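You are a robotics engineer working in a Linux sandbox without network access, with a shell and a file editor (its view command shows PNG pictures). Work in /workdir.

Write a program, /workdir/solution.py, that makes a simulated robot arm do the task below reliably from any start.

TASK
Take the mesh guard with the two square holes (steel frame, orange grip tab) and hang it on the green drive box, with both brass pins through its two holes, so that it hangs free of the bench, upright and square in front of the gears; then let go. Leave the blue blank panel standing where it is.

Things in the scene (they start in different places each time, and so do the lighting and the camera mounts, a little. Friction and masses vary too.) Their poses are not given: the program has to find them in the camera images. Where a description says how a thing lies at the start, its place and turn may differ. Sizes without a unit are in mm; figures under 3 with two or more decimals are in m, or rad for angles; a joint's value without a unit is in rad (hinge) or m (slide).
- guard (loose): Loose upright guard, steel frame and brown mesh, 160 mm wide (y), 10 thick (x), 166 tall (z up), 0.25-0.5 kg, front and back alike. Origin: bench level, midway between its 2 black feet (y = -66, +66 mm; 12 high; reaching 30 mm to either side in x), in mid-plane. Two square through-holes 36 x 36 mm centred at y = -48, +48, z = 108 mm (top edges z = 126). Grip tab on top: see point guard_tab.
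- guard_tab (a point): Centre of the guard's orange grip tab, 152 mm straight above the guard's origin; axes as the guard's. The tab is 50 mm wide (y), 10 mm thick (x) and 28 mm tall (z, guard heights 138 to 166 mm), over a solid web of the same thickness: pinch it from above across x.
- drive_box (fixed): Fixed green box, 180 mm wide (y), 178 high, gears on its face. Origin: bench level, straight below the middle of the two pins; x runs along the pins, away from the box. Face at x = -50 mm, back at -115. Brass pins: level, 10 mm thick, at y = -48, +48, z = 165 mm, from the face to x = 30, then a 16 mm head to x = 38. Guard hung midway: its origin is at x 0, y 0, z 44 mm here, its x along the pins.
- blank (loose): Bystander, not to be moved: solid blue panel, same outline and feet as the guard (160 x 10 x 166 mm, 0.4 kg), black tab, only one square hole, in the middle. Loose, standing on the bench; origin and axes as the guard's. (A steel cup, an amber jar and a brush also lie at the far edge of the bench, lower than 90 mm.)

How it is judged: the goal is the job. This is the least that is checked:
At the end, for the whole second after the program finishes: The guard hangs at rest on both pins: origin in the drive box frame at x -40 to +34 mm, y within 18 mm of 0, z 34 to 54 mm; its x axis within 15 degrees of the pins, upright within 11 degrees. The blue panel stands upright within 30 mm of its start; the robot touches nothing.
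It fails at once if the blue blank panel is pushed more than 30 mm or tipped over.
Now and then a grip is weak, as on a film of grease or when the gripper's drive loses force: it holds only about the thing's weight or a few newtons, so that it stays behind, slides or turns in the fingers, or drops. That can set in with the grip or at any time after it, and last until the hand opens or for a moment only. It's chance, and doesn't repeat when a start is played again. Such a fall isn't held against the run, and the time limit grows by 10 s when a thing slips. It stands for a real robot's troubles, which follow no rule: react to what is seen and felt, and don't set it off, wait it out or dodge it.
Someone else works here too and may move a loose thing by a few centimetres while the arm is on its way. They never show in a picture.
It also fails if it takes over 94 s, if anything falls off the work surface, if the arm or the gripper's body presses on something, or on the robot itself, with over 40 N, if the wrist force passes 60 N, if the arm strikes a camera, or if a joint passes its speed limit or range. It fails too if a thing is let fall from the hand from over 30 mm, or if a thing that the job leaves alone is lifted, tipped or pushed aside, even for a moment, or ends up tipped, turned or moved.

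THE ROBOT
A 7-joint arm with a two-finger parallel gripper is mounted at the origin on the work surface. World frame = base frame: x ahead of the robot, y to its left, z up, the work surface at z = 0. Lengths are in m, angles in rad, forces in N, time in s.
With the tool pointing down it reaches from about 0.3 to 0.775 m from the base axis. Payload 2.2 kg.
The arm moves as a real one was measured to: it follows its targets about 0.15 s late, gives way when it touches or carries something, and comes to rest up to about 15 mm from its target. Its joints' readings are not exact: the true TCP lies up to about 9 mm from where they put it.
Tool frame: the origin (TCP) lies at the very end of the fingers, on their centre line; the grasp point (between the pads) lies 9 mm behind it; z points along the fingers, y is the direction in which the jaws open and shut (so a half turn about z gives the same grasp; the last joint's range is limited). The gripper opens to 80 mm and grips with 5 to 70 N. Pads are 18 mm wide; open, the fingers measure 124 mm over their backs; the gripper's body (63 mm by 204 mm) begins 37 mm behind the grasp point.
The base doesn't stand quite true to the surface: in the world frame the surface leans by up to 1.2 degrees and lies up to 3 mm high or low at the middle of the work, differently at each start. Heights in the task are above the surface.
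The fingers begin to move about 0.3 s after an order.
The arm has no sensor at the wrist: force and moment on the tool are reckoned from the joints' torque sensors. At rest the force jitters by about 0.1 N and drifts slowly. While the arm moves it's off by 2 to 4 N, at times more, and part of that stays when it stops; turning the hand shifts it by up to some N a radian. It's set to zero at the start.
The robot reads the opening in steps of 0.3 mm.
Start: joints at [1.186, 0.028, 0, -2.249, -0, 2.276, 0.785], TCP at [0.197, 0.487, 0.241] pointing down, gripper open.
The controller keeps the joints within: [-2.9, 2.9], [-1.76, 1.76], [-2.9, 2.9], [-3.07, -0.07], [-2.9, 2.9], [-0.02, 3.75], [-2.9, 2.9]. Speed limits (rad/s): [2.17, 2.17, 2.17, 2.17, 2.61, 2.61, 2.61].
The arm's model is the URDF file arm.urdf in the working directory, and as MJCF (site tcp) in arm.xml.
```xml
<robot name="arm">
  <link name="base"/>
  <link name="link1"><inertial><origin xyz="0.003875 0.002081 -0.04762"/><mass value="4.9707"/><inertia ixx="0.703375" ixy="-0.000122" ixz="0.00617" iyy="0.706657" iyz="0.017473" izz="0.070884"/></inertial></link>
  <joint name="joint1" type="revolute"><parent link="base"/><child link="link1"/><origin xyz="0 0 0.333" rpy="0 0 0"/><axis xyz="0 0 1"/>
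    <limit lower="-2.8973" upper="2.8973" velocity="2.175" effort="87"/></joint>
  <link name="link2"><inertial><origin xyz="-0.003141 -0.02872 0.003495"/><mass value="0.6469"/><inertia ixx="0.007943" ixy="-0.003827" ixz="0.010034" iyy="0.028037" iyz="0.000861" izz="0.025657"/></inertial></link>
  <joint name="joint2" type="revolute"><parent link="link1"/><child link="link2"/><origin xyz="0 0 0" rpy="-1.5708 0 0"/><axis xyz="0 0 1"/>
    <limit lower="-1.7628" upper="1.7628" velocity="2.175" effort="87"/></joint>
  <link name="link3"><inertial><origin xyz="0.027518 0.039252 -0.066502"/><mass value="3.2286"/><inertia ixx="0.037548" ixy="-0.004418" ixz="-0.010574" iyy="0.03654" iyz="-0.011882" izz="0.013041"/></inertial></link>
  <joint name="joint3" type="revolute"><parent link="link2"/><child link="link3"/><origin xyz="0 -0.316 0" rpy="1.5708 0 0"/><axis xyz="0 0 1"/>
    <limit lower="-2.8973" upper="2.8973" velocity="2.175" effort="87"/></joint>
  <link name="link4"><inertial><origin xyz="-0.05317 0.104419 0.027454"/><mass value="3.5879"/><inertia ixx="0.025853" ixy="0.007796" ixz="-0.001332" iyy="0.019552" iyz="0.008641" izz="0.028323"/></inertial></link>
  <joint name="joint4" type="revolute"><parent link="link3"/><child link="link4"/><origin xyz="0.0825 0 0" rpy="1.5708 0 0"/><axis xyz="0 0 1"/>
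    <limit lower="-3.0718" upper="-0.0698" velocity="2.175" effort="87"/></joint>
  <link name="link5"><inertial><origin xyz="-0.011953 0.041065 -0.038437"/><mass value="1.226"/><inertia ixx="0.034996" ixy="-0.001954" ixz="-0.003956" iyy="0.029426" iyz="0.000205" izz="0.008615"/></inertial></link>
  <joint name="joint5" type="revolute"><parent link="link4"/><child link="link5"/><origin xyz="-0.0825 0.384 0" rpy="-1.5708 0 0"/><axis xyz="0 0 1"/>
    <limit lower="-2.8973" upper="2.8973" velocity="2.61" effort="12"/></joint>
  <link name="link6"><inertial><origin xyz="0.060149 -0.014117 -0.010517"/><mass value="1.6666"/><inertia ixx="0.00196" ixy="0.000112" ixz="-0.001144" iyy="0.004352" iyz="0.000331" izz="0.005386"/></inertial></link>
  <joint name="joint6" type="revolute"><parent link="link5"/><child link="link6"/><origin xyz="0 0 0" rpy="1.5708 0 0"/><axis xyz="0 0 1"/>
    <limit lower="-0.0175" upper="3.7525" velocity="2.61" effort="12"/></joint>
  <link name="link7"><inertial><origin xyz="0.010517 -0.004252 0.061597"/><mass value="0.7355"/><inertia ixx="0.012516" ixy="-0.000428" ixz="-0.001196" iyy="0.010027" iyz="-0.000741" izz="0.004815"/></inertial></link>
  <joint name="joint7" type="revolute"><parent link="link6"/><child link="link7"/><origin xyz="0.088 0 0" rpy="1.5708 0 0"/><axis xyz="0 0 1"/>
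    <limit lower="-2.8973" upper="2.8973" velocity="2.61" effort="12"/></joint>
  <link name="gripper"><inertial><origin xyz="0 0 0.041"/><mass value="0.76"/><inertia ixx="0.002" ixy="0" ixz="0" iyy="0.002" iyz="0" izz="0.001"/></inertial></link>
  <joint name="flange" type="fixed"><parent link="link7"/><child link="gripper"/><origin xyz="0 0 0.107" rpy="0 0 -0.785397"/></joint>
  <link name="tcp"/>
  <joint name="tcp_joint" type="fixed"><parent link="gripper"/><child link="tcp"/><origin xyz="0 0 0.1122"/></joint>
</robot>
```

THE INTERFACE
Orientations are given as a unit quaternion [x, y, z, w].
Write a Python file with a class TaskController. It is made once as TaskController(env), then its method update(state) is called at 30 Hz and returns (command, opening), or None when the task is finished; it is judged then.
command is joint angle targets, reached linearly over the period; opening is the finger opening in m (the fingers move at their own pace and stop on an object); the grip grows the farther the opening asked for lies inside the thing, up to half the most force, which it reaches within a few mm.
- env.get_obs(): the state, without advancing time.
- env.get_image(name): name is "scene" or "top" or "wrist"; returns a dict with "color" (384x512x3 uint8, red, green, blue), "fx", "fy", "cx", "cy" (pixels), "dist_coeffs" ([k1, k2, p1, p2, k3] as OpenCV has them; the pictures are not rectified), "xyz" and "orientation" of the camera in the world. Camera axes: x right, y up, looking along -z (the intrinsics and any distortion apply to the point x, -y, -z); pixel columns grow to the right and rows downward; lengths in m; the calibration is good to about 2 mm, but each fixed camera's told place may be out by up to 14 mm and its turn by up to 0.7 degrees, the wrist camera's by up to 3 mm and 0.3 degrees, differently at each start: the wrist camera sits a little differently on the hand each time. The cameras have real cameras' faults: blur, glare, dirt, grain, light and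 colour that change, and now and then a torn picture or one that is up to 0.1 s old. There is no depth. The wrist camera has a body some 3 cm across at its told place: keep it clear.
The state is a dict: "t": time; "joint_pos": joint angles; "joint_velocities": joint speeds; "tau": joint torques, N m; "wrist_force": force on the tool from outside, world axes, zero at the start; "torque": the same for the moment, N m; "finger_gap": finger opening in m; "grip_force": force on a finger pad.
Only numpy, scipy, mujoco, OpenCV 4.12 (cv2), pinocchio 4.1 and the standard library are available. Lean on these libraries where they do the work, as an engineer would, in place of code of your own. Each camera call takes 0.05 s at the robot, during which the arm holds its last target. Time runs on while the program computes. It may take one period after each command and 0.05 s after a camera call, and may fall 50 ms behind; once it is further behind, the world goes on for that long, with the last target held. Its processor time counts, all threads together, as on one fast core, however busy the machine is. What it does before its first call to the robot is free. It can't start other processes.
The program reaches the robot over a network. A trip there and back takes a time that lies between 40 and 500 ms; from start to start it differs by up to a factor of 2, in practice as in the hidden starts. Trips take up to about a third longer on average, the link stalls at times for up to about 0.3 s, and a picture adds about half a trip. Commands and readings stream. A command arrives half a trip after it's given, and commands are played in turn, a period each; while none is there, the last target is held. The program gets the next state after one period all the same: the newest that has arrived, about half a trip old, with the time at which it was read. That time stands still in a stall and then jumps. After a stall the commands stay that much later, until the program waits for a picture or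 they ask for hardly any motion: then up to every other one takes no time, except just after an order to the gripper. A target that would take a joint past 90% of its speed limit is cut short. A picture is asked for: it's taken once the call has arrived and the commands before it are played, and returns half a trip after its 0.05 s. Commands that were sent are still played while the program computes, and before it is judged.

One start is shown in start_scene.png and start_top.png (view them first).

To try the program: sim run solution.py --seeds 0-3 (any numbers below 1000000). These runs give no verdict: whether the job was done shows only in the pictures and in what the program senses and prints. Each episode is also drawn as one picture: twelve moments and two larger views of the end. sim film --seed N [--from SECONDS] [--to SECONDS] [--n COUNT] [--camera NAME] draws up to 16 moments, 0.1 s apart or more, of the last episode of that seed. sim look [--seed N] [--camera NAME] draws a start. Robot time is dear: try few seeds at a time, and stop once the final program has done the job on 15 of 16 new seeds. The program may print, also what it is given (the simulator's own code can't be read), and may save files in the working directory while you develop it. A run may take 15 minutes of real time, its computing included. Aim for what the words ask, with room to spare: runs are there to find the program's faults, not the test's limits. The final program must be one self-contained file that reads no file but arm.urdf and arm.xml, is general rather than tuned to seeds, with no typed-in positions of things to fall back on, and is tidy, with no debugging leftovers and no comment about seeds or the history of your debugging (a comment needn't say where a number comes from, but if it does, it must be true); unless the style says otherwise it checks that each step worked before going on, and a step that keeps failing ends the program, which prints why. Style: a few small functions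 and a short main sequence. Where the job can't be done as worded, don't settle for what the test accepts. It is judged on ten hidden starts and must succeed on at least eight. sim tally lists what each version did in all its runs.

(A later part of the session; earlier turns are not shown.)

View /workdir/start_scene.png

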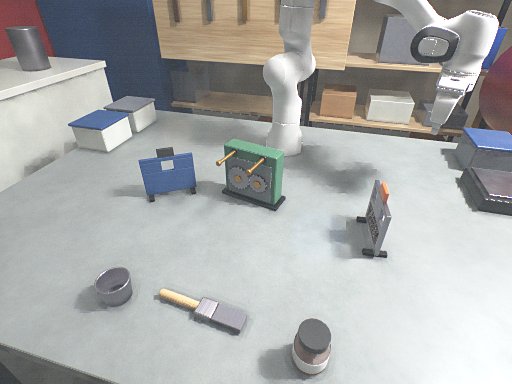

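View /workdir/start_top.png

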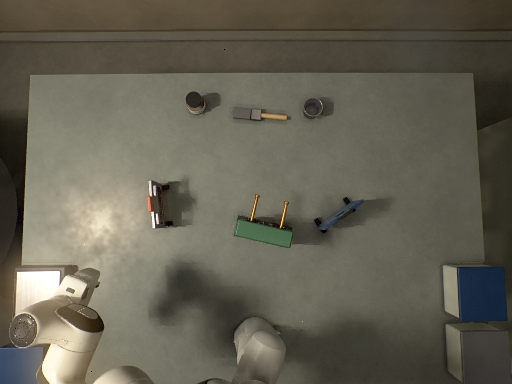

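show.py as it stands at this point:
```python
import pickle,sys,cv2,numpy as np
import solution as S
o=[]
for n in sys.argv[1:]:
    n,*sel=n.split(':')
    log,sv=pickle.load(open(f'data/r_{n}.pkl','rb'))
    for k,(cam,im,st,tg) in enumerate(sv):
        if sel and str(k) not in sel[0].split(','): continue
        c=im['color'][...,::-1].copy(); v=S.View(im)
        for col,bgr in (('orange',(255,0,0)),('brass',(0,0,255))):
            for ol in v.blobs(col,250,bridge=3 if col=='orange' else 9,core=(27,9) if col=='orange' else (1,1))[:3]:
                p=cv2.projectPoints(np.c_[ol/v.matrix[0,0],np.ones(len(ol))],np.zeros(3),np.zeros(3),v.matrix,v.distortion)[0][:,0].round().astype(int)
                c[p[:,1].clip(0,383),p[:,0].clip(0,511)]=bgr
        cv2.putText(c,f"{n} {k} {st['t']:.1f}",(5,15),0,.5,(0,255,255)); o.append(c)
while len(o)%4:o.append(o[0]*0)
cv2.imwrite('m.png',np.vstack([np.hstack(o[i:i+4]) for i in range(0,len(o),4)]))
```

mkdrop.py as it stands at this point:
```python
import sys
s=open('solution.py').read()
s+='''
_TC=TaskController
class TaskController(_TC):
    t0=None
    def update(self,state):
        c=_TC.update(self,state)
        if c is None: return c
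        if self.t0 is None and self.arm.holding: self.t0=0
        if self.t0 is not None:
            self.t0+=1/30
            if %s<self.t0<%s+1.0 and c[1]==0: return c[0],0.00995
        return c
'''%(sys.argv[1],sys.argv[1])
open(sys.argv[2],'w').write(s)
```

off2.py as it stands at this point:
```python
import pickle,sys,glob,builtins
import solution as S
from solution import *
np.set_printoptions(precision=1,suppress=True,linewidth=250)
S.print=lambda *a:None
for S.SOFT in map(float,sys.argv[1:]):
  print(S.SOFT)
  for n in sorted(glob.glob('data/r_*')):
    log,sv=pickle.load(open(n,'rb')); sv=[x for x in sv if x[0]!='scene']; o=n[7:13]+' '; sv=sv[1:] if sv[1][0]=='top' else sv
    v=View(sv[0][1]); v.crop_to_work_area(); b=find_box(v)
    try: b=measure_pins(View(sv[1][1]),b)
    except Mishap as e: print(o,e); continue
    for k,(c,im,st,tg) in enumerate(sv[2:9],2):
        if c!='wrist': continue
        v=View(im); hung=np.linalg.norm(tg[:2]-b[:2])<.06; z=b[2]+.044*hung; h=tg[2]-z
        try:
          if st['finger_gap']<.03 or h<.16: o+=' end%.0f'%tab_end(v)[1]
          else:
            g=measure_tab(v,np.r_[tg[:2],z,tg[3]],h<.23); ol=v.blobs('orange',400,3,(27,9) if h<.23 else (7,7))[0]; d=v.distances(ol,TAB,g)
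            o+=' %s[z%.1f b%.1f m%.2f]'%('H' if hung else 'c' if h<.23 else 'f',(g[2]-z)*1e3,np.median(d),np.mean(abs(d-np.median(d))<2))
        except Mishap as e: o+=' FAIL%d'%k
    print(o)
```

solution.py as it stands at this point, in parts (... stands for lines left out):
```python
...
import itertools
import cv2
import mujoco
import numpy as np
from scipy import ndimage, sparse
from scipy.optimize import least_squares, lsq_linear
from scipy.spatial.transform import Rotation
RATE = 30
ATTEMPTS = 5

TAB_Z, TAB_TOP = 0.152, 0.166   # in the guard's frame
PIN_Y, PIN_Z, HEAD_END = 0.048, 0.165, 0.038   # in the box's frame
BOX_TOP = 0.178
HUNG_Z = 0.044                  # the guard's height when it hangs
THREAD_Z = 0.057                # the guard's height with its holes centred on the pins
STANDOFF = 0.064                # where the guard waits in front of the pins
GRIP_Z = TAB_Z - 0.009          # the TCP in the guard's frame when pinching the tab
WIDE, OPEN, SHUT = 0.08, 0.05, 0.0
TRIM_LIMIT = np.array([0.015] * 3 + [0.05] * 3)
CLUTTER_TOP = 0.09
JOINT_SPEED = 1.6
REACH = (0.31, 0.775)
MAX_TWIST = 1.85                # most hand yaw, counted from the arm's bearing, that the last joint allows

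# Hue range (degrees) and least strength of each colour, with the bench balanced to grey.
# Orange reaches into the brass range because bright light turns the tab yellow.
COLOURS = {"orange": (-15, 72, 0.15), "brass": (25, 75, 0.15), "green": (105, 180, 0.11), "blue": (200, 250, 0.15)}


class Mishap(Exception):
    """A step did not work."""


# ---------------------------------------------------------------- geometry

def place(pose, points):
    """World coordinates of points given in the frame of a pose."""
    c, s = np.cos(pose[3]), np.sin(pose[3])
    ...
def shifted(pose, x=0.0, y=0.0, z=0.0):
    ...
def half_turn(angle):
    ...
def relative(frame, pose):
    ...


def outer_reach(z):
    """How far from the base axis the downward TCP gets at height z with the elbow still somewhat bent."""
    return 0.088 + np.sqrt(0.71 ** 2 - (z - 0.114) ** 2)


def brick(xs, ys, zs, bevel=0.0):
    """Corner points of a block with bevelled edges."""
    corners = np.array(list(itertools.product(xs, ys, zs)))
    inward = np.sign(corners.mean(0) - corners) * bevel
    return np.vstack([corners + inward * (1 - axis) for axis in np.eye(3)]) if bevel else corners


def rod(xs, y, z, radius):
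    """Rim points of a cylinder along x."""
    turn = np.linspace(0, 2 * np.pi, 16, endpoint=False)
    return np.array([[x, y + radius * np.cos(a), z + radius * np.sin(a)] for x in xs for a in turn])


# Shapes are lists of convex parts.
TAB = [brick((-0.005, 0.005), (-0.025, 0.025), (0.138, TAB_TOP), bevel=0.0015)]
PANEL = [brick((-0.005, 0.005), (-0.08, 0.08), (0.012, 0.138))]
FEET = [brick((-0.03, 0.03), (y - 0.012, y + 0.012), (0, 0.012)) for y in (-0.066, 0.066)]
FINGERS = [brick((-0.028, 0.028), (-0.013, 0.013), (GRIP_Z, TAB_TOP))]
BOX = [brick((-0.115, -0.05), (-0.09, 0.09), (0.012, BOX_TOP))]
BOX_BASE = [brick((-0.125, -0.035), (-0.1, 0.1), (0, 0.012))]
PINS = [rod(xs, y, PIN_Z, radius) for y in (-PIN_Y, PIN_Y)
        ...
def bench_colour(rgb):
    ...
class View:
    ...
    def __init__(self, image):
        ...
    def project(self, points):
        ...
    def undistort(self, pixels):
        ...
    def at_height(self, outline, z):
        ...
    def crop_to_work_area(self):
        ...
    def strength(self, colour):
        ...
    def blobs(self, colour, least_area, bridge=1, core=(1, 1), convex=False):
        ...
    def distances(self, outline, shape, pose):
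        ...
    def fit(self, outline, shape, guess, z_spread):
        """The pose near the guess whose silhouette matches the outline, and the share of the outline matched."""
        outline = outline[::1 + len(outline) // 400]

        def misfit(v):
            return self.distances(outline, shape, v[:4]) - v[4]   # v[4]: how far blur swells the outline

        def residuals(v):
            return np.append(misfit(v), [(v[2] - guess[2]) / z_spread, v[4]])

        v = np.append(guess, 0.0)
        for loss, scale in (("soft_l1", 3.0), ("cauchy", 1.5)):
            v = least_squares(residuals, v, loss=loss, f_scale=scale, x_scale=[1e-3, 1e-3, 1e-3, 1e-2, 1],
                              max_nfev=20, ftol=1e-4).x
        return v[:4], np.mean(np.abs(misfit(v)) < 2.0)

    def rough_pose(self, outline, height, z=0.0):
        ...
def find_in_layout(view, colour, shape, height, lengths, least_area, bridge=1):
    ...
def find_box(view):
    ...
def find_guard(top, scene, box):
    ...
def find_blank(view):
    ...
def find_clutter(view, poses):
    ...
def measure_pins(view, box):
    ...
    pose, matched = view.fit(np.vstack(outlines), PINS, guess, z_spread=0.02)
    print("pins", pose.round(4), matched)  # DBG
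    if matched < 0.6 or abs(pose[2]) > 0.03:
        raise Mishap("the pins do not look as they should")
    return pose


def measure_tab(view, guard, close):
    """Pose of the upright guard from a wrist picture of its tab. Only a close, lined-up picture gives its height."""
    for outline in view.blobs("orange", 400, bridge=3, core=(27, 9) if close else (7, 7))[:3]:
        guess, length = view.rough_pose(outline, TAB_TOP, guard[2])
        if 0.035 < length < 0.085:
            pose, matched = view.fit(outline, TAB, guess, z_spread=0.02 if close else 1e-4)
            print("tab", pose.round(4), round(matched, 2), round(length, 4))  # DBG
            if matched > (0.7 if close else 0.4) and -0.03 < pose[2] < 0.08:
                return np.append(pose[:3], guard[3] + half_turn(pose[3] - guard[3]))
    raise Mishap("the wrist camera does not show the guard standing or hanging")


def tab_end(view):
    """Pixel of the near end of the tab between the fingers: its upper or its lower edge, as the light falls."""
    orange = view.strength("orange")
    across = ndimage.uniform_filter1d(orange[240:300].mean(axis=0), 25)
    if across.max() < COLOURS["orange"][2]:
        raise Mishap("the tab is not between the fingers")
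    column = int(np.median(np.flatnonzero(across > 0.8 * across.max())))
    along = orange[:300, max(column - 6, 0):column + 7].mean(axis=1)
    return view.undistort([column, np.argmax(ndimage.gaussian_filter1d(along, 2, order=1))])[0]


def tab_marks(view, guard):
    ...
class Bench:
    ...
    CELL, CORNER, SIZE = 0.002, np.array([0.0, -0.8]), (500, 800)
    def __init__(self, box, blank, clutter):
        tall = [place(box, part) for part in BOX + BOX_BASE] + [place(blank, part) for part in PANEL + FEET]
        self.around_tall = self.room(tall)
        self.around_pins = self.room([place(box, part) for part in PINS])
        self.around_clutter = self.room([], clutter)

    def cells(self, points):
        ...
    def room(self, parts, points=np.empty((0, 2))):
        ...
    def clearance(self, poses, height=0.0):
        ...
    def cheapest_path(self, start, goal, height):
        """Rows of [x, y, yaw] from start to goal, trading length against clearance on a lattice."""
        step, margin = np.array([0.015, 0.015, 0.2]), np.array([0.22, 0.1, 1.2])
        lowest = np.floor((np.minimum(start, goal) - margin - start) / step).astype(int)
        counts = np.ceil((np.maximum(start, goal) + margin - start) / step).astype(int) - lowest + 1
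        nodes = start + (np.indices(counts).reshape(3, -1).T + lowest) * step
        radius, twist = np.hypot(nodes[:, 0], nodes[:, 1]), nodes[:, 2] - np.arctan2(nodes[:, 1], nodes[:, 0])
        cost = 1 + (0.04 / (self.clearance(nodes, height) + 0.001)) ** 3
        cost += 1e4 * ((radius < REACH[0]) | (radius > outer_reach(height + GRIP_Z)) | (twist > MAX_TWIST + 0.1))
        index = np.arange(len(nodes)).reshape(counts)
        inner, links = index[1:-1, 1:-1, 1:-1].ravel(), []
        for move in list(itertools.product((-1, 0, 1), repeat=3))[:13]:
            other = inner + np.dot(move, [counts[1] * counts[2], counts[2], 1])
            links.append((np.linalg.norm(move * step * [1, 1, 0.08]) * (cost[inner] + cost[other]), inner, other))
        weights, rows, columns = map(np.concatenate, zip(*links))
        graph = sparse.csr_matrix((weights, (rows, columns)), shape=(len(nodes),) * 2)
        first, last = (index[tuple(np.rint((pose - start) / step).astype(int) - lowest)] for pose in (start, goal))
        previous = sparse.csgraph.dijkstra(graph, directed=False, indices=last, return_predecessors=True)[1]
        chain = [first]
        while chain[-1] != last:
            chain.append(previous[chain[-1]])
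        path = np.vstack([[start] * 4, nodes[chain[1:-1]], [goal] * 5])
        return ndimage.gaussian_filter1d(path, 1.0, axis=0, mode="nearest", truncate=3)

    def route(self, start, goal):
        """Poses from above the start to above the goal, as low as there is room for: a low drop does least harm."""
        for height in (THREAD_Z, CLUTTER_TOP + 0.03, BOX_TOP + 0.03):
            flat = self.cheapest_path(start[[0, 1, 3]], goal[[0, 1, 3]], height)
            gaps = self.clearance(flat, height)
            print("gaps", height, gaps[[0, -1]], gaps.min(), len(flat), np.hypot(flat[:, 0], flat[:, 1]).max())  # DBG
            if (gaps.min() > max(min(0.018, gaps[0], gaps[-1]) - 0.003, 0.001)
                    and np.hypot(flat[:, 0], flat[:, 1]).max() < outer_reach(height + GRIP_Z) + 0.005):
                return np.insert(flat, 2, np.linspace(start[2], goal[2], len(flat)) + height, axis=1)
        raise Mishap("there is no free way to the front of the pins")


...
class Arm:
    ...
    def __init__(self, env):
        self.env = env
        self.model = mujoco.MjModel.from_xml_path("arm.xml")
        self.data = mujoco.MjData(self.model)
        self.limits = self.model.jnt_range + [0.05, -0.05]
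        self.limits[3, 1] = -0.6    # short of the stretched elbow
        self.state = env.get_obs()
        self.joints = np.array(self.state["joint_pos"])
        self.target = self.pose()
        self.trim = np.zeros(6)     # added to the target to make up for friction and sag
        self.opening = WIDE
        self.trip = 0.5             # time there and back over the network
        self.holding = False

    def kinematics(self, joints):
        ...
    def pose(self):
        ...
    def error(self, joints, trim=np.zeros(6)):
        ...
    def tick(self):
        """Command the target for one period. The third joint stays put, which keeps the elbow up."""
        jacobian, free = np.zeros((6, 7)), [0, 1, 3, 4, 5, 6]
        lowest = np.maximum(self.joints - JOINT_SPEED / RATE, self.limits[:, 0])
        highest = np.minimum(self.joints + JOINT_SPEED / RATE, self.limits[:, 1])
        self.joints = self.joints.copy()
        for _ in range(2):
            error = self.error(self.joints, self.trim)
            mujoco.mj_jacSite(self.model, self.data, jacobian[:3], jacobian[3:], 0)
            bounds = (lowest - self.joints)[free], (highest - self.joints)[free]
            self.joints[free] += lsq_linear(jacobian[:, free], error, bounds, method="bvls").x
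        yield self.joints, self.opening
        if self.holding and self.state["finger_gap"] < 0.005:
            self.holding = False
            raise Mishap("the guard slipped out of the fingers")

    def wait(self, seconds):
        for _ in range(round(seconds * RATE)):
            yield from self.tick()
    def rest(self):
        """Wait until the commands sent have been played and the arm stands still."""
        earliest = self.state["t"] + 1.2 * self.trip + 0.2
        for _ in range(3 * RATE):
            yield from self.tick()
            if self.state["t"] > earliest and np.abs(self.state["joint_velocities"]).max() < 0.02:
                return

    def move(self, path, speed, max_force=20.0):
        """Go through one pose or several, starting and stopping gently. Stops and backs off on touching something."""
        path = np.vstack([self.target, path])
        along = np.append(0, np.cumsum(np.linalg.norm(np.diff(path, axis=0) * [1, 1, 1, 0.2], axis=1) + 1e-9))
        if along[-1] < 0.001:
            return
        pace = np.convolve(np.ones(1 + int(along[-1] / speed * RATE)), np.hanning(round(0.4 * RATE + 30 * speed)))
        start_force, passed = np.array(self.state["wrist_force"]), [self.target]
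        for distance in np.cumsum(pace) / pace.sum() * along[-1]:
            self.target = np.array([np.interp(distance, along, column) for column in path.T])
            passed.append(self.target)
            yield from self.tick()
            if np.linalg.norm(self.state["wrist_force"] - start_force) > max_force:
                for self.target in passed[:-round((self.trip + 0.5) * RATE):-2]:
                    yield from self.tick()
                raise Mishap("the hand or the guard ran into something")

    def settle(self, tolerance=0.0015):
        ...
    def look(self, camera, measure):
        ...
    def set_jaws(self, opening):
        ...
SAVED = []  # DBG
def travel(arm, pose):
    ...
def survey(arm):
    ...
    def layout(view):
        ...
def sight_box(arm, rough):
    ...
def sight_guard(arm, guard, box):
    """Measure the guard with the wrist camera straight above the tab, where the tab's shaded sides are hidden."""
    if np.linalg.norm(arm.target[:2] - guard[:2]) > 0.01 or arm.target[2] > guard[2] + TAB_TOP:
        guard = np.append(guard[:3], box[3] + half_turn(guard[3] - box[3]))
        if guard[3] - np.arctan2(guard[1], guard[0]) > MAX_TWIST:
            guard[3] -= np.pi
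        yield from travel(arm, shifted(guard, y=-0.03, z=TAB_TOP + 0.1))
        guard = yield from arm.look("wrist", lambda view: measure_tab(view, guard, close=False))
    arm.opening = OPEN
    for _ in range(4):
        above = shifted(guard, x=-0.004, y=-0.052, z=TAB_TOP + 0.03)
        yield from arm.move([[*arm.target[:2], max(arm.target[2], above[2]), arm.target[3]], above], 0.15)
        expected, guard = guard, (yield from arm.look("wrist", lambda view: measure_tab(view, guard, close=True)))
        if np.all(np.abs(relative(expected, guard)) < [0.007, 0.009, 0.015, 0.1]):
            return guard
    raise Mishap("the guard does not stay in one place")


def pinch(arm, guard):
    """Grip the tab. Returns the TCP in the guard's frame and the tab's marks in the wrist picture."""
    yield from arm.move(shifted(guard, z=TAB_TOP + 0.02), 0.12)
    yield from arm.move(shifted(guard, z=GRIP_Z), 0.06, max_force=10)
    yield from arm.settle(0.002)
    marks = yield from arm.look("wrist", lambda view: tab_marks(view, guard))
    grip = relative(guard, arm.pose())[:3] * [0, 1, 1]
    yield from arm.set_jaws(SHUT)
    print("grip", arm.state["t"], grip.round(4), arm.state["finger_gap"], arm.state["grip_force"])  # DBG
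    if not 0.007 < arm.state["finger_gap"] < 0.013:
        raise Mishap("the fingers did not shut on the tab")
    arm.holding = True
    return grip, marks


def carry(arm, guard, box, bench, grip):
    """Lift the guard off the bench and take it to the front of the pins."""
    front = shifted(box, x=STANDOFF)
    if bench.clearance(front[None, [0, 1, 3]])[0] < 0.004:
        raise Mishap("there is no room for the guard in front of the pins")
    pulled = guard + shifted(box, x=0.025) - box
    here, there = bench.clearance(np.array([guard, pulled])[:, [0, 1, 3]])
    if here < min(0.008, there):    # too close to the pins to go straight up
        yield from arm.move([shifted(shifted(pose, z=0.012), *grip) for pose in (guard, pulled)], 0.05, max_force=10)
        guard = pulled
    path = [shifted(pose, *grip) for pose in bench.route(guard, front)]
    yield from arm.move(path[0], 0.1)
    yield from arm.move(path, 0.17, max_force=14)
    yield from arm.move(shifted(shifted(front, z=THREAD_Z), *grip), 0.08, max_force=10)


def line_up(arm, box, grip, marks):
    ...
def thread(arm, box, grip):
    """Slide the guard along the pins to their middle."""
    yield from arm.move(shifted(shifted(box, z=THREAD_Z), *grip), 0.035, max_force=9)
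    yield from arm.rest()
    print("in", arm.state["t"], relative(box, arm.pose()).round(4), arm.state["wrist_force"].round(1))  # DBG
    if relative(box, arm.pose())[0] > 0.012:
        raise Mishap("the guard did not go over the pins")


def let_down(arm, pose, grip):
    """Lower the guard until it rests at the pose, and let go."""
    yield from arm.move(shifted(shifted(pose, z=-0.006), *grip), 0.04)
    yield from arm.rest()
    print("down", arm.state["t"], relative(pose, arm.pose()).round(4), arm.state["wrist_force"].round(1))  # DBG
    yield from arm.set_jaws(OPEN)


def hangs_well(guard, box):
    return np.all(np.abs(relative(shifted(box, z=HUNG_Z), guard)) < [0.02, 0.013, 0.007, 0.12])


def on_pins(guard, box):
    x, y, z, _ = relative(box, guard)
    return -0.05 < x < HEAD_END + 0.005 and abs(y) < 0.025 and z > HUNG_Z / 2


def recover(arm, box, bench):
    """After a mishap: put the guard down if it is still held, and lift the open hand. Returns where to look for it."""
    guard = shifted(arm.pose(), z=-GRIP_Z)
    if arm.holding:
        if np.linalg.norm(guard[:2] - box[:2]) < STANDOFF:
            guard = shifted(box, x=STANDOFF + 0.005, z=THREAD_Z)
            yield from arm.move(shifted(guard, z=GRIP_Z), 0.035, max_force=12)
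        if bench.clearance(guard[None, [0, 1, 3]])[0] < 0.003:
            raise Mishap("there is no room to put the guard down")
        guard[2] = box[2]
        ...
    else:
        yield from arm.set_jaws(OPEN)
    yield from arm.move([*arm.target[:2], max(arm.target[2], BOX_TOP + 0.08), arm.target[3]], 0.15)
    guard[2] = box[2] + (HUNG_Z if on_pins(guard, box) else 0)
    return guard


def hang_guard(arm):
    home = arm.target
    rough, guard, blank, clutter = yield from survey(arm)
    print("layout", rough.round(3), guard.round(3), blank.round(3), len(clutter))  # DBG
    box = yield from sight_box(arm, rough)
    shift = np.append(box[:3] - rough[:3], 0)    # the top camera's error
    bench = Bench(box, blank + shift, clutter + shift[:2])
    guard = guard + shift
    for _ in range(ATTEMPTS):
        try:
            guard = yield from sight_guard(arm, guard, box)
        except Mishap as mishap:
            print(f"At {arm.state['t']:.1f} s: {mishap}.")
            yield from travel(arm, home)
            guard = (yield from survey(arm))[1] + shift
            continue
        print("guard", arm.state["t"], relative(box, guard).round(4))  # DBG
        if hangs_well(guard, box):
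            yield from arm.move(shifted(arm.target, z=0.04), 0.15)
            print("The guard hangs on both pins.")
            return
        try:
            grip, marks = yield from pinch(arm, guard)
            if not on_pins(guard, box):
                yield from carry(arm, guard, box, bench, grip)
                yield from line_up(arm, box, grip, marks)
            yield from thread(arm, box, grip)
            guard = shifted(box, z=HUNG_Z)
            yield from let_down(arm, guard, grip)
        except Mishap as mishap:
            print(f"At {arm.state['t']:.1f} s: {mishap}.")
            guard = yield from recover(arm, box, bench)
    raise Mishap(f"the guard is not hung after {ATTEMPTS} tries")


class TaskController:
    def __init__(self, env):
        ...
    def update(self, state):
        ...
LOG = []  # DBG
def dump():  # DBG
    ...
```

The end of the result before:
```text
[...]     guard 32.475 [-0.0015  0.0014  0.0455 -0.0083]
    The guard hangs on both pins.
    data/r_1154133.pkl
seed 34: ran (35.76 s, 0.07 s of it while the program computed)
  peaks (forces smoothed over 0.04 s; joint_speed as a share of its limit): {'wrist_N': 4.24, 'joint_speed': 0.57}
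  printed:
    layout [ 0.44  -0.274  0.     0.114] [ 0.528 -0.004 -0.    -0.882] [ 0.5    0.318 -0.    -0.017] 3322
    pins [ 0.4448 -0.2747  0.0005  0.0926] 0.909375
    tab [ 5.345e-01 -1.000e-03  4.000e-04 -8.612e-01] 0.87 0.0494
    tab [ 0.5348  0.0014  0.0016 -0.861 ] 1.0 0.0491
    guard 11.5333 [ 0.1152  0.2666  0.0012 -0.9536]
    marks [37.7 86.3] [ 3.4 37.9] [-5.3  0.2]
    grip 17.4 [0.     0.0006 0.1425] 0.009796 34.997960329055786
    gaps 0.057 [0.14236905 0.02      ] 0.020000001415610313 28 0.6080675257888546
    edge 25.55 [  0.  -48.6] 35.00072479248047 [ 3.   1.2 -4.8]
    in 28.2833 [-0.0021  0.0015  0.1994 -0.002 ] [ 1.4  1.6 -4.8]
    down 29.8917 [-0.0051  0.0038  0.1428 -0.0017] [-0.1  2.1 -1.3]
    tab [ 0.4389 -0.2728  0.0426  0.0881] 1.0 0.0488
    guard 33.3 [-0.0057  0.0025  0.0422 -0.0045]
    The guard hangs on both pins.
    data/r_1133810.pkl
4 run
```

```bash
cd /workdir; sim film --seed 30 --from 19 --to 23.5 --n 12; python3 show.py 1126757:6,7,8,11,12,13,16,17 1126979:7,8,9,10; ls -t pics | head -6
```

View /workdir/m.png

```text
picture: /workdir/pics/part_0_30.png
part_0_30.png
film_31_34.png
film_31_32.png
film_31_31.png
film_31_30.png
film_27_35.png
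```

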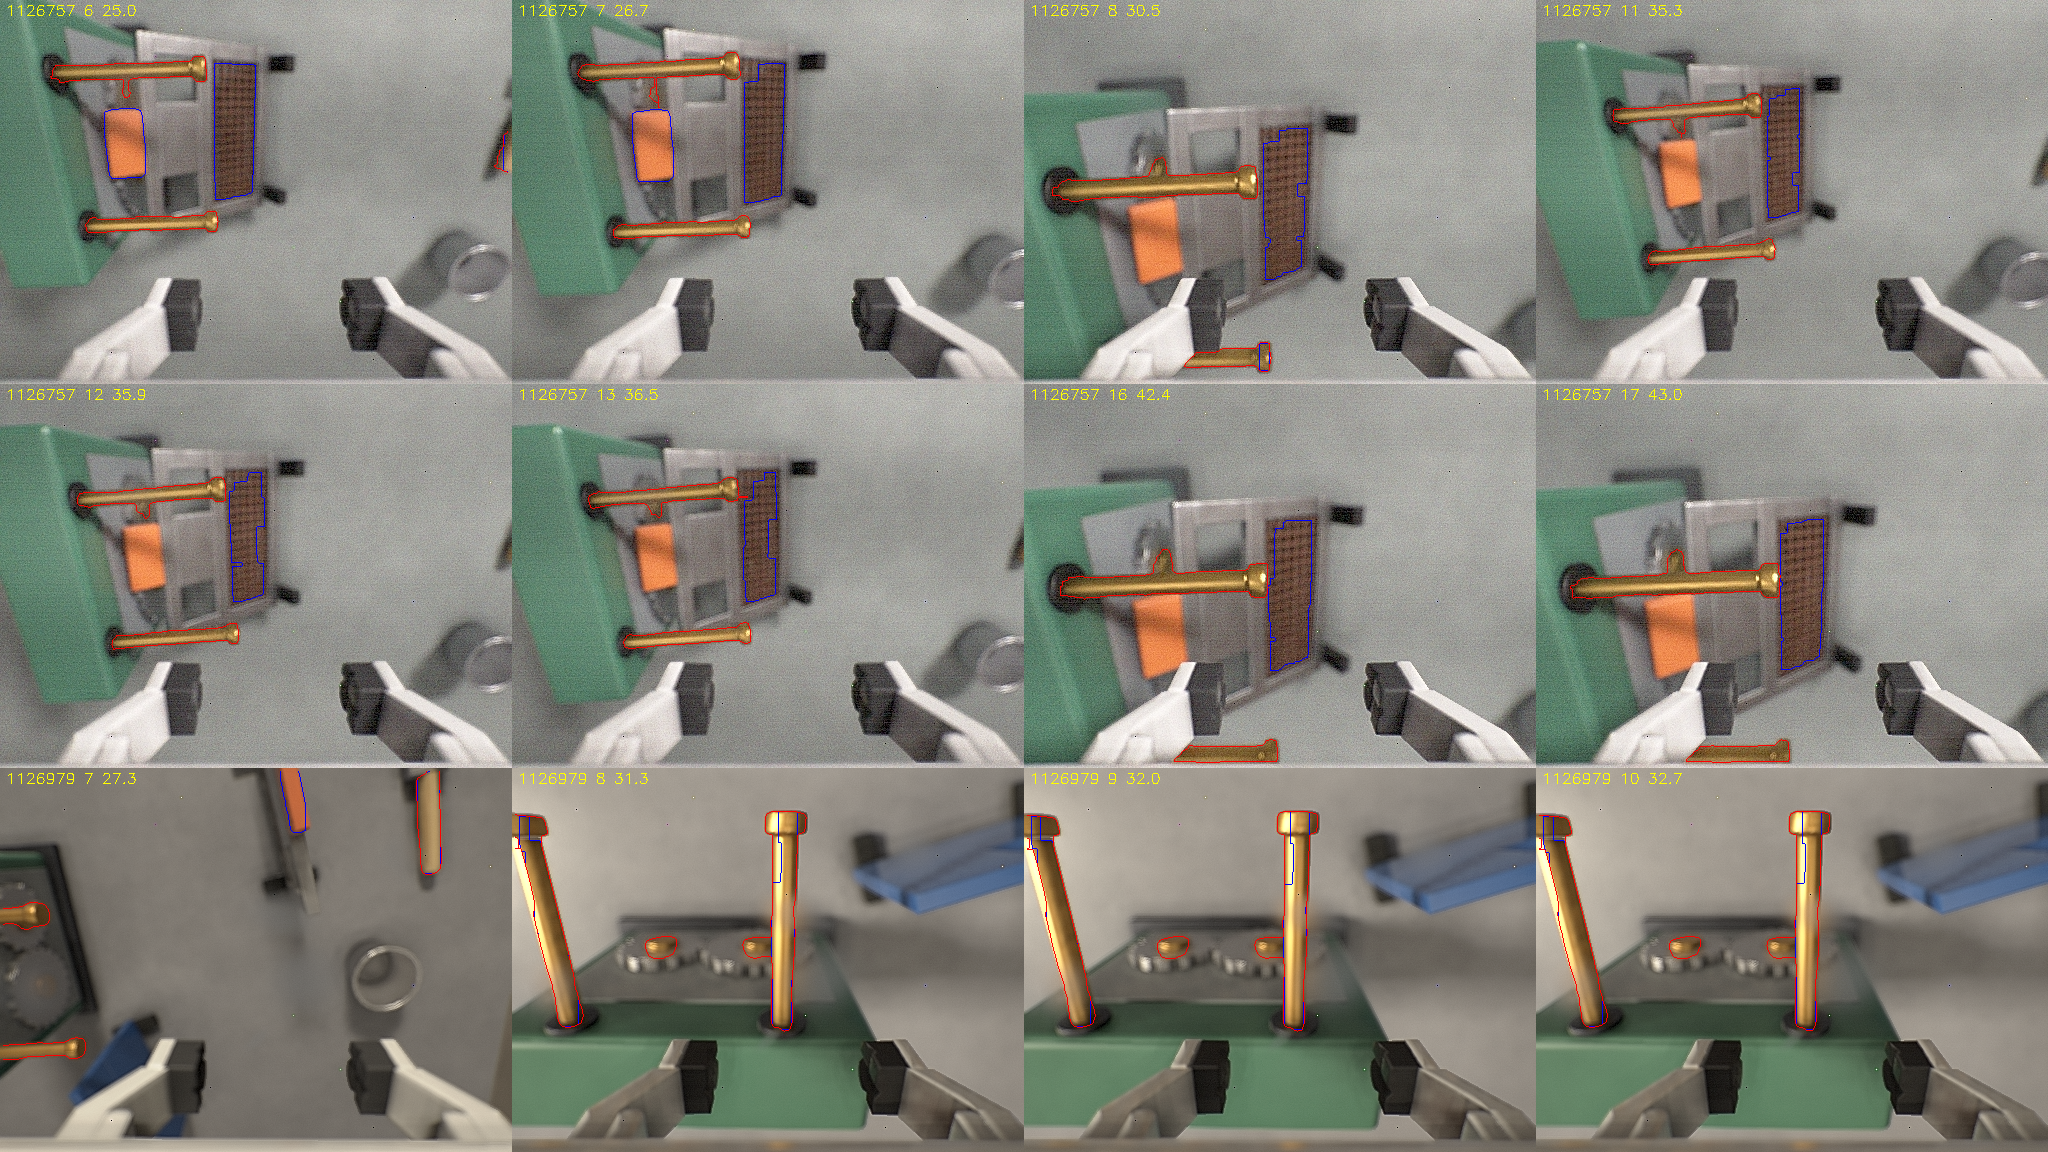

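View /workdir/pics/part_0_30.png

```bash
cd /workdir; python3 -c "
import pickle,numpy as np
np.set_printoptions(precision=3,suppress=True)
for n,a,b in (('1126757',18.8,21.4),('1126979',21.2,23.3)):
  l,_=pickle.load(open(f'data/r_{n}.pkl','rb'))
  for s,t in l[::3]:
    if a<s['t']<b: print(round(s['t'],2),t,s['finger_gap'],round(s['grip_force'],1),s['wrist_force'].round(1))
"
```

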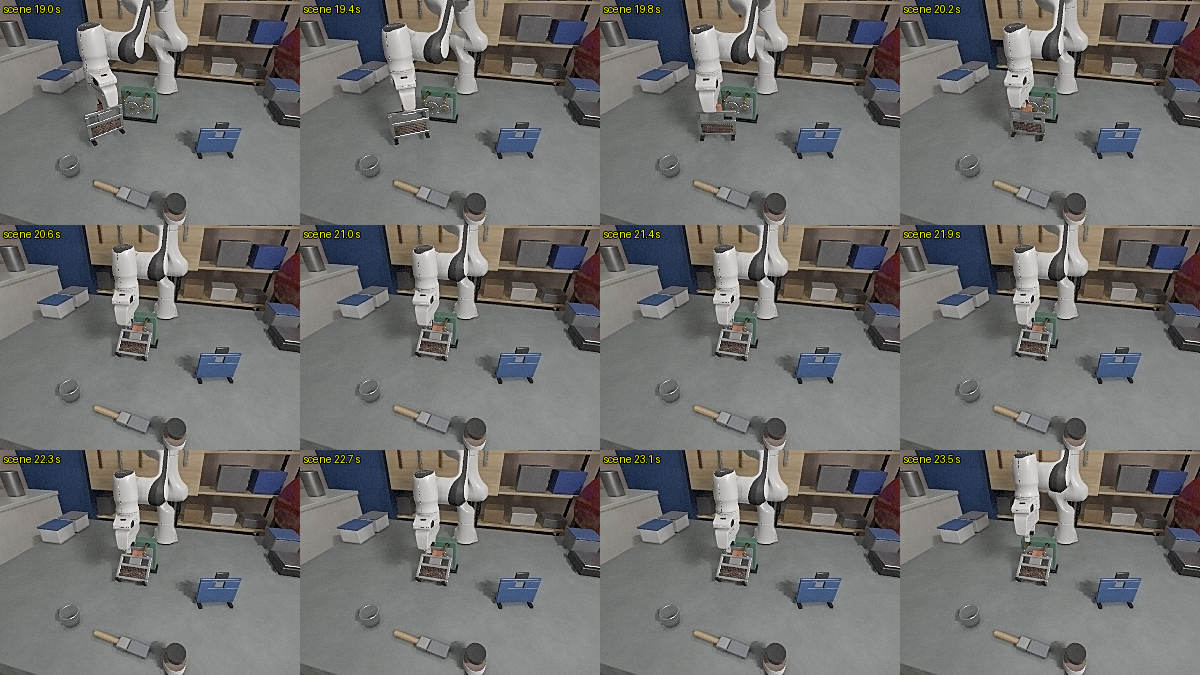

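```text
18.96 [ 0.606 -0.129  0.204  0.394] 0.009796 34.7 [-3.1 -3.1 -3.8]
19.05 [ 0.602 -0.123  0.204  0.317] 0.009796 34.7 [-3. -3. -4.]
19.16 [ 0.597 -0.117  0.204  0.241] 0.009796 34.7 [-2.3 -2.4 -4.5]
19.27 [ 0.591 -0.11   0.204  0.169] 0.009796 34.7 [-3.5 -3.9 -4.6]
19.37 [ 0.584 -0.103  0.203  0.1  ] 0.009796 34.7 [-3.2 -4.3 -3.9]
19.47 [ 0.574 -0.096  0.203  0.045] 0.009796 34.7 [-1.6 -0.6 -4.2]
19.52 [ 0.561 -0.088  0.203  0.01 ] 0.009796 34.7 [-1.  -0.3 -3.1]
19.66 [ 0.545 -0.084  0.203  0.009] 0.009796 34.7 [-1.8 -1.1 -5.5]
19.75 [ 0.532 -0.081  0.202  0.027] 0.009796 34.7 [-0.9 -0.4 -4.9]
19.86 [ 0.523 -0.078  0.202  0.045] 0.009796 34.7 [-2.2 -1.9 -4.7]
19.96 [ 0.52  -0.077  0.201  0.054] 0.009796 34.7 [-2.1 -0.7 -4.3]
20.04 [ 0.52  -0.077  0.201  0.054] 0.010112 4.8 [-1.9 -0.4 -4.2]
20.14 [ 0.52  -0.077  0.201  0.054] 0.010112 1.5 [-1.9  1.  -2.1]
20.27 [ 0.52  -0.077  0.201  0.054] 0.010112 0.0 [-1.7  0.8 -0.8]
20.37 [ 0.518 -0.077  0.201  0.054] 0.009796 0.0 [-1.   1.8 -0.7]
20.48 [ 0.515 -0.078  0.201  0.054] 0.009796 0.0 [-1.   0.8 -0.5]
20.53 [ 0.513 -0.078  0.201  0.054] 0.009796 0.0 [-2.4  0.7  0.3]
20.61 [ 0.512 -0.078  0.201  0.054] 0.009796 0.0 [-2.5  1.   0.6]
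20.73 [ 0.512 -0.078  0.201  0.054] 0.009796 0.0 [-1.3  0.5  0.5]
20.86 [ 0.512 -0.078  0.201  0.054] 0.009796 0.0 [-0.7  0.3  0.5]
20.96 [ 0.512 -0.078  0.201  0.054] 0.006004 0.0 [-0.6  1.5 -0.4]
21.05 [ 0.512 -0.078  0.201  0.054] 0.000948 0.0 [-0.4  1.9  0.2]
21.13 [ 0.512 -0.078  0.201  0.054] 0.000316 0.0 [-0.8  0.9  0.2]
21.27 [ 0.512 -0.078  0.201  0.054] 0.000316 0.0 [-1.3  0.8 -0. ]
21.37 [ 0.512 -0.078  0.201  0.054] 0.000316 0.0 [-1.4  0.5  0.1]
21.23 [0.676 0.089 0.206 0.3  ] 0.009796 35.0 [-4.1  0.5 -5.2]
21.34 [0.683 0.075 0.206 0.271] 0.009796 35.0 [-4.3  1.2 -4.8]
21.43 [0.688 0.059 0.206 0.265] 0.009796 35.0 [-3.1  2.  -4.1]
21.56 [0.69  0.043 0.206 0.256] 0.009796 35.0 [-4.6  0.9 -2.4]
21.61 [0.69  0.028 0.206 0.219] 0.009796 35.0 [-3.5  2.2 -3.5]
21.75 [0.69  0.016 0.205 0.163] 0.009796 35.0 [-2.9  2.4 -5.1]
21.82 [0.69  0.003 0.205 0.107] 0.009796 35.0 [-1.8  2.6 -3.8]
21.95 [ 0.69  -0.012  0.205  0.072] 0.009796 35.0 [-3.2  1.2 -3.8]
22.03 [ 0.69  -0.029  0.205  0.059] 0.009796 35.0 [-3.5  0.3 -3. ]
22.12 [ 0.687 -0.044  0.205  0.029] 0.010112 1.8 [-3.2  2.7 -4.3]
22.2 [ 0.682 -0.056  0.205 -0.02 ] 0.010112 1.7 [-1.8  0.9 -4.8]
22.36 [ 0.674 -0.067  0.205 -0.076] 0.010112 0.0 [-2.6  1.2 -0.3]
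22.44 [ 0.664 -0.078  0.205 -0.111] 0.009796 0.0 [-3.2  1.5  1.4]
22.52 [ 0.652 -0.089  0.205 -0.129] 0.009796 0.0 [-2.5  1.  -0.2]
22.63 [ 0.64  -0.101  0.205 -0.135] 0.009796 0.0 [-1.7  1.5 -1.3]
22.71 [ 0.628 -0.112  0.204 -0.135] 0.009796 0.0 [-0.9 -0.2 -1.6]
22.84 [ 0.614 -0.122  0.204 -0.134] 0.009796 0.0 [ 0.3  0.5 -0.5]
22.96 [ 0.597 -0.126  0.204 -0.126] 0.009796 0.0 [-2.   1.  -0.2]
23.05 [ 0.582 -0.126  0.204 -0.1  ] 0.007267999999999999 0.0 [-0.8  1.2 -0.7]
23.1 [ 0.578 -0.125  0.204 -0.087] 0.0031599999999999996 0.0 [-0.7  1.1 -0. ]
23.24 [ 0.578 -0.125  0.204 -0.087] 0.000316 0.0 [ 1.  -0.  -1.3]
```

```bash
cd /workdir; python3 - <<'E'
s=open('solution.py').read()
def rep(a,b):
    global s
    assert a in s,a
    s=s.replace(a,b)
def between(a,b,new):
    global s
    i=s.index(a); j=s.index(b,i); s=s[:i]+new+s[j:]
rep("GRIP_Z = TAB_Z","CARRY_Z = 0.042                 # a dropped guard clears the fingers and, from this low, lands on its feet\nBROADSIDE = 2.5                 # how much slower the guard is carried face first, the way it topples if dropped\nGRIP_Z = TAB_Z")
rep("for height in (THREAD_Z,","for height in (CARRY_Z,")
rep("self.room([], clutter)","self.room([], clutter) - 0.01     # its outline is less sure")
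rep("(self.clearance(nodes, height) + 0.001)","np.maximum(self.clearance(nodes, height), 0.001)")
rep('''            links.append((np.linalg.norm(move * step * [1, 1, 0.08]) * (cost[inner] + cost[other]), inner, other))
''','''            dx, dy, turn = move * step
            length = stride(dx, dy, 0.4 * turn, nodes[inner, 2], BROADSIDE)
            links.append((length * (cost[inner] + cost[other]), inner, other))
''')
rep('''def brick(''','''def stride(dx, dy, turn, yaw, broadside):
    """Length of a level step of the hand, with turning counted in and the face-first part weighted."""
    c, s = np.cos(yaw), np.sin(yaw)
    return np.sqrt((broadside * (c * dx + s * dy)) ** 2 + (c * dy - s * dx) ** 2 + (0.2 * turn) ** 2)


def brick(''')
rep("def move(self, path, speed, max_force=20.0):","def move(self, path, speed, max_force=20.0, broadside=1.0):")
rep('''        along = np.append(0, np.cumsum(np.linalg.norm(np.diff(path, axis=0) * [1, 1, 1, 0.2], axis=1) + 1e-9))
''','''        dx, dy, dz, turn = np.diff(path, axis=0).T
        along = np.append(0, np.cumsum(np.hypot(stride(dx, dy, turn, path[1:, 3], broadside), dz) + 1e-9))
''')
rep("0.17, max_force=14)","0.17, max_force=14, broadside=BROADSIDE)")
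rep("if bench.clearance(front[None, [0, 1, 3]])[0] < 0.004:","if bench.clearance(front[None, [0, 1, 3]], PIN_Z)[0] < 0.004:")
rep("return v[:4], np.mean(np.abs(misfit(v)) < 2.0)","v[4] = np.clip(v[4], -2.5, 2.5)\n        return v[:4], np.mean(np.abs(misfit(v)) < 2.0)")
rep('''        self.holding = False

''','''        self.holding = False        # while set, losing the guard is a mishap
        self.least_grip = 0.0       # and so is a grip weaker than this

''')
rep('''out of the fingers")
''','''out of the fingers")
        if self.holding and self.state["grip_force"] < self.least_grip:
            self.least_grip = 0.0
            raise Mishap("the grip has gone weak")
''')
rep("    arm.holding = True\n","    arm.holding, arm.least_grip = True, 12.0\n")
rep('''to their middle."""
''','''to their middle."""
    arm.least_grip = 0.0    # from here on the pins catch a guard that slips
''')
between("def measure_tab(","def tab_end",'''def measure_tab(view, guard, box, close):
    """Pose of the upright guard from a wrist picture of its tab. Only a close, lined-up picture gives its height."""
    for outline in view.blobs("orange", 400, bridge=3, core=(27, 9) if close else (7, 7))[:3]:
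        guess, length = view.rough_pose(outline, TAB_TOP, guard[2])
        if 0.035 < length < 0.075 and np.median(view.distances(outline, PINS, box)) > 6:
            pose, matched = view.fit(outline, TAB, guess, z_spread=0.02 if close else 1e-4)
            print("tab", pose.round(4), round(matched, 2), round(length, 4))  # DBG
            standing = abs(pose[2] - box[2]) < 0.008 + 0.025 * np.linalg.norm(pose[:2] - box[:2])
            if (matched > 0.7 and (standing or on_pins(pose, box))) if close else matched > 0.4:
                return np.append(pose[:3], guard[3] + half_turn(pose[3] - guard[3]))
    raise Mishap("the wrist camera does not show the guard standing or hanging")


''')
rep("guard, close=False","guard, box, close=False");rep("guard, close=True","guard, box, close=True")
between("def hangs_well(","def hang_guard",'''def put_down(arm, box, bench):
    """Stand the guard on the bench where it is, but clear of the pins."""
    arm.least_grip = 0.0
    if np.linalg.norm(arm.target[:2] - box[:2]) < STANDOFF:
        yield from arm.move(shifted(box, x=STANDOFF + 0.005, z=arm.target[2] - box[2]), 0.035, max_force=12)
    if bench.clearance(arm.target[None, [0, 1, 3]])[0] <= 0:
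        raise Failure("there is no room to put the guard down")
    yield from let_down(arm, np.array([*arm.target[:2], box[2] + 0.004, arm.target[3]]), [0, 0, GRIP_Z])


def recover(arm, box, bench):
    """After a mishap: put the guard down if it is still held, and lift the open hand. Returns where to look for it."""
    if arm.holding:
        try:
            yield from put_down(arm, box, bench)
        except Mishap as mishap:
            report(arm, mishap)
    guard = shifted(arm.pose(), z=-GRIP_Z)
    guard[2] = box[2] + (HUNG_Z if on_pins(guard, box) else 0)
    if 0.005 < arm.state["finger_gap"] < OPEN - 0.005:
        yield from arm.set_jaws(OPEN)
    yield from arm.move([*arm.target[:2], max(arm.target[2], BOX_TOP + 0.08), arm.target[3]], 0.15)
    arm.opening, arm.trim = WIDE, np.zeros(6)
    return guard


def report(arm, mishap):
    print(f"At {arm.state['t']:.1f} s: {mishap}.")


''')
rep('''print(f"At {arm.state['t']:.1f} s: {mishap}.")
            yield''','''report(arm, mishap)
            yield''')
rep('''print(f"At {arm.state['t']:.1f} s: {mishap}.")
            guard''','''report(arm, mishap)
            guard''')
rep('''# Shapes are''','''def on_pins(guard, box):
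    x, y, z, _ = relative(box, guard)
    return -0.05 < x < HEAD_END + 0.005 and abs(y) < 0.025 and abs(z - HUNG_Z) < 0.02


def hangs_well(guard, box):
    return np.all(np.abs(relative(shifted(box, z=HUNG_Z), guard)) < [0.022, 0.014, 0.009, 0.12])


# Shapes are''')
rep('''class Mishap(Exception):
    """A step did not work."""
''','''class Failure(Exception):
    """The job cannot go on."""


class Mishap(Failure):
    """A step did not work, but may be worth another try."""
''')
rep('raise Mishap("there is no room for','raise Failure("there is no room for')
rep('raise Mishap("there is no free way','raise Failure("there is no free way')
rep('raise Mishap(f"the guard is not hung','raise Failure(f"the guard is not hung')
rep('''        except Mishap as mishap:
            print(f"Giving up: {mishap}.")''','''        except Failure as failure:
            print(f"Giving up: {failure}.")''')
open('solution.py','w').write(s)
s=open('off2.py').read()
s=s.replace("tg[3]],h<.23","tg[3]],b,h<.23"); open('off2.py','w').write(s)
E
python3 off2.py .3 | grep -c FAIL; python3 off2.py .3 | grep FAIL;
sed -i 's/0.00995/0.0102/; s/+1.0 and/+0.5 and/' mkdrop.py
python3 mkdrop.py 3.3 drop_a.py; python3 mkdrop.py 8.0 drop_b.py; sim run drop_a.py --seeds 30,33 | grep -v 'settle\|drawn\|marks';  sim run drop_b.py --seeds 5,34 | grep -v 'settle\|drawn\|marks'
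```

```text
2
112675  f[z-0.0 b-0.8 m0.88] c[z5.7 b-2.9 m1.00] end35 FAIL5 FAIL6 end-31 end-30
112697  f[z-0.0 b-0.1 m1.00] c[z6.0 b-4.0 m0.98] c[z4.1 b-2.3 m1.00] end35 FAIL6 FAIL7 FAIL8
seed 30: ran (48.07 s, 0.07 s of it while the program computed)
  peaks (forces smoothed over 0.04 s; joint_speed as a share of its limit): {'wrist_N': 4.88, 'joint_speed': 0.51}
  printed:
    layout [ 0.443 -0.077  0.     0.068] [ 0.568 -0.187 -0.     1.201] [ 0.543  0.299 -0.     0.266] 2169
    pins [ 0.4563 -0.0794  0.0018  0.0538] 0.9105431309904153
    tab [ 0.5829 -0.1906  0.0018  1.2099] 0.88 0.0499
    tab [ 0.5814 -0.1883  0.0075  1.2   ] 0.95 0.0498
    guard 10.7167 [ 0.119  -0.1155  0.0057  1.1461]
    grip 16.6083 [-0.     -0.0012  0.1421] 0.009796 34.762669801712036
    gaps 0.042 [0.021969 0.02    ] 0.020000001415610313 19 0.6321296799625932
    At 20.8 s: the grip has gone weak.
    At 21.2 s: the guard slipped out of the fingers.
    tab [ 0.5099 -0.0804  0.0018  0.0028] 0.99 0.0496
    tab [ 0.51   -0.0789  0.0008  0.0038] 1.0 0.0484
    guard 25.85 [ 0.0537 -0.0024 -0.001  -0.05  ]
    grip 31.7 [ 0.     -0.      0.1425] 0.009796 34.89598274230957
    gaps 0.042 [0.008 0.02 ] 0.00800000037997961 9 0.5257204716371247
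    edge 37.9417 [  1.  -46.4] 34.897634983062744 [-2.5  0.7 -4.8]
    in 40.6167 [-3.600e-03  1.300e-03  1.996e-01  1.000e-04] [-1.6 -2.4 -5.9]
    down 42.2 [-0.0068  0.002   0.1408  0.0027] [-2.  -0.6 -4.5]
    tab [ 0.4497 -0.0772  0.0452  0.0622] 1.0 0.0481
    guard 45.5917 [-0.0064  0.0026  0.0434  0.0084]
    The guard hangs on both pins.
    data/r_1126757.pkl
seed 33: ran (56.76 s, 0.07 s of it while the program computed)
  peaks (forces smoothed over 0.04 s; joint_speed as a share of its limit): {'wrist_N': 3.71, 'joint_speed': 0.62}; upsets: ['guard was moved 18 mm at 10.7 s']
  printed:
    layout [ 0.435  0.013  0.    -0.172] [ 0.453  0.224 -0.    -1.226] [ 0.497 -0.269 -0.    -0.353] 3121
    pins [ 0.4439  0.0077  0.0037 -0.1876] 0.9035369774919614
    tab [ 0.4652  0.2169  0.0037 -1.2352] 0.99 0.0486
    tab [ 0.4822  0.2208  0.0033 -1.2316] 1.0 0.048
    tab [ 0.4825  0.2209  0.0031 -1.2288] 1.0 0.0481
    guard 13.6667 [-1.8000e-03  2.1670e-01 -6.0000e-04 -1.0412e+00]
    grip 20.2917 [-0.      0.0008  0.1427] 0.009796 34.99026596546173
    gaps 0.042 [0.05154419 0.0191814 ] 0.019181400537490845 33 0.6132722605587778
    At 24.6 s: the grip has gone weak.
    At 25.1 s: the guard slipped out of the fingers.
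    tab [ 0.5865  0.1216  0.0037 -0.0762] 0.95 0.048
    tab [ 0.5856  0.1243 -0.001  -0.0706] 1.0 0.0472
    guard 30.525 [ 0.1175  0.1409 -0.0047  0.117 ]
    grip 37.0667 [0.     0.001  0.1425] 0.009796 34.93382513523102
    gaps 0.042 [0.0831814 0.0191814] 0.019181400537490845 19 0.5986633990492461
    edge 45.5583 [  1.  -47.3] 34.92662787437439 [ 1.  -2.4 -4.9]
    in 48.4667 [-0.0026 -0.0004  0.2001  0.0204] [-0.5 -0.4 -3.6]
    down 50.2333 [-0.008  -0.0016  0.1405  0.0203] [-1.2 -0.6 -2.5]
    tab [ 0.437   0.0063  0.0457 -0.1693] 1.0 0.0488
    guard 54.1667 [-0.0065 -0.0027  0.0419  0.0183]
    The guard hangs on both pins.
    data/r_1155134.pkl
2 run
seed 5: ran (36.05 s, 0.07 s of it while the program computed)
  peaks (forces smoothed over 0.04 s; joint_speed as a share of its limit): {'wrist_N': 15.27, 'joint_speed': 0.49}
  printed:
    layout [ 0.521 -0.105 -0.    -0.15 ] [ 0.609 -0.188 -0.    -0.238] [ 0.467  0.253 -0.    -0.484] 2309
    pins [ 0.5287 -0.1126 -0.0006 -0.1621] 0.9049180327868852
    tab [ 6.178e-01 -1.960e-01 -6.000e-04 -2.515e-01] 0.98 0.0498
    tab [ 0.6184 -0.194  -0.0023 -0.2506] 1.0 0.0482
    guard 11.075 [ 0.1016 -0.0659 -0.0017 -0.0885]
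    grip 17.2917 [0.000e+00 1.000e-04 1.422e-01] 0.009796 34.95000422000885
    gaps 0.042 [0.0355752 0.0191814] 0.019181400537490845 14 0.6481233389687986
    edge 25.35 [  1.  -46.7] 34.94425714015961 [ 1.3 -2.3 -1.7]
    in 28.1667 [-0.0045  0.0009  0.2012 -0.0078] [ 0.7 -2.1 -3. ]
    down 29.7833 [-0.0049  0.0009  0.1565 -0.0078] [-2.9 -0.2 14.8]
    tab [ 0.5271 -0.1035  0.0443 -0.1675] 1.0 0.0485
    guard 33.4917 [-0.0031  0.0087  0.0449 -0.0054]
    The guard hangs on both pins.
    data/r_1142081.pkl
seed 34: ran (54.72 s, 0.07 s of it while the program computed)
  peaks (forces smoothed over 0.04 s; joint_speed as a share of its limit): {'wrist_N': 4.22, 'joint_speed': 0.57}
  printed:
    layout [ 0.44  -0.274  0.     0.114] [ 0.528 -0.004 -0.    -0.882] [ 0.5    0.318 -0.    -0.017] 3322
    pins [ 0.4448 -0.2747  0.0005  0.0926] 0.909375
    tab [ 5.345e-01 -1.000e-03  4.000e-04 -8.612e-01] 0.87 0.0494
    tab [ 0.5348  0.0014  0.0016 -0.861 ] 1.0 0.0491
    guard 11.5333 [ 0.1152  0.2666  0.0012 -0.9536]
    grip 17.4 [0.     0.0006 0.1425] 0.009796 34.997960329055786
    gaps 0.042 [0.14236905 0.02      ] 0.020000001415610313 29 0.6001234482415948
    At 26.1 s: the grip has gone weak.
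    At 26.6 s: the guard slipped out of the fingers.
    tab [ 5.003e-01 -2.605e-01  4.000e-04  9.330e-02] 0.98 0.0492
    tab [ 0.5002 -0.2589 -0.0015  0.0908] 1.0 0.0489
    guard 31.1917 [ 0.0566  0.0106 -0.002  -0.0018]
    grip 37.0083 [ 0.     -0.0006  0.1422] 0.009796 35.00049412250519
    gaps 0.042 [0.012 0.02 ] 0.012000000104308128 9 0.575144309711707
    edge 43.05 [  0. -47.] 35.000306367874146 [ 1.9  1.9 -3.3]
    in 45.7083 [-0.0037  0.0019  0.1994 -0.0131] [ 0.6  1.1 -4.5]
    down 47.2583 [-0.0061  0.0038  0.1407 -0.011 ] [ 2.7  1.  -0.7]
    tab [ 0.4372 -0.2705  0.0431  0.0871] 1.0 0.0487
    tab [ 0.4373 -0.2704  0.0439  0.0843] 1.0 0.0494
    guard 52.2917 [-0.007   0.005   0.0434 -0.0083]
    The guard hangs on both pins.
    data/r_1133810.pkl
2 run
```

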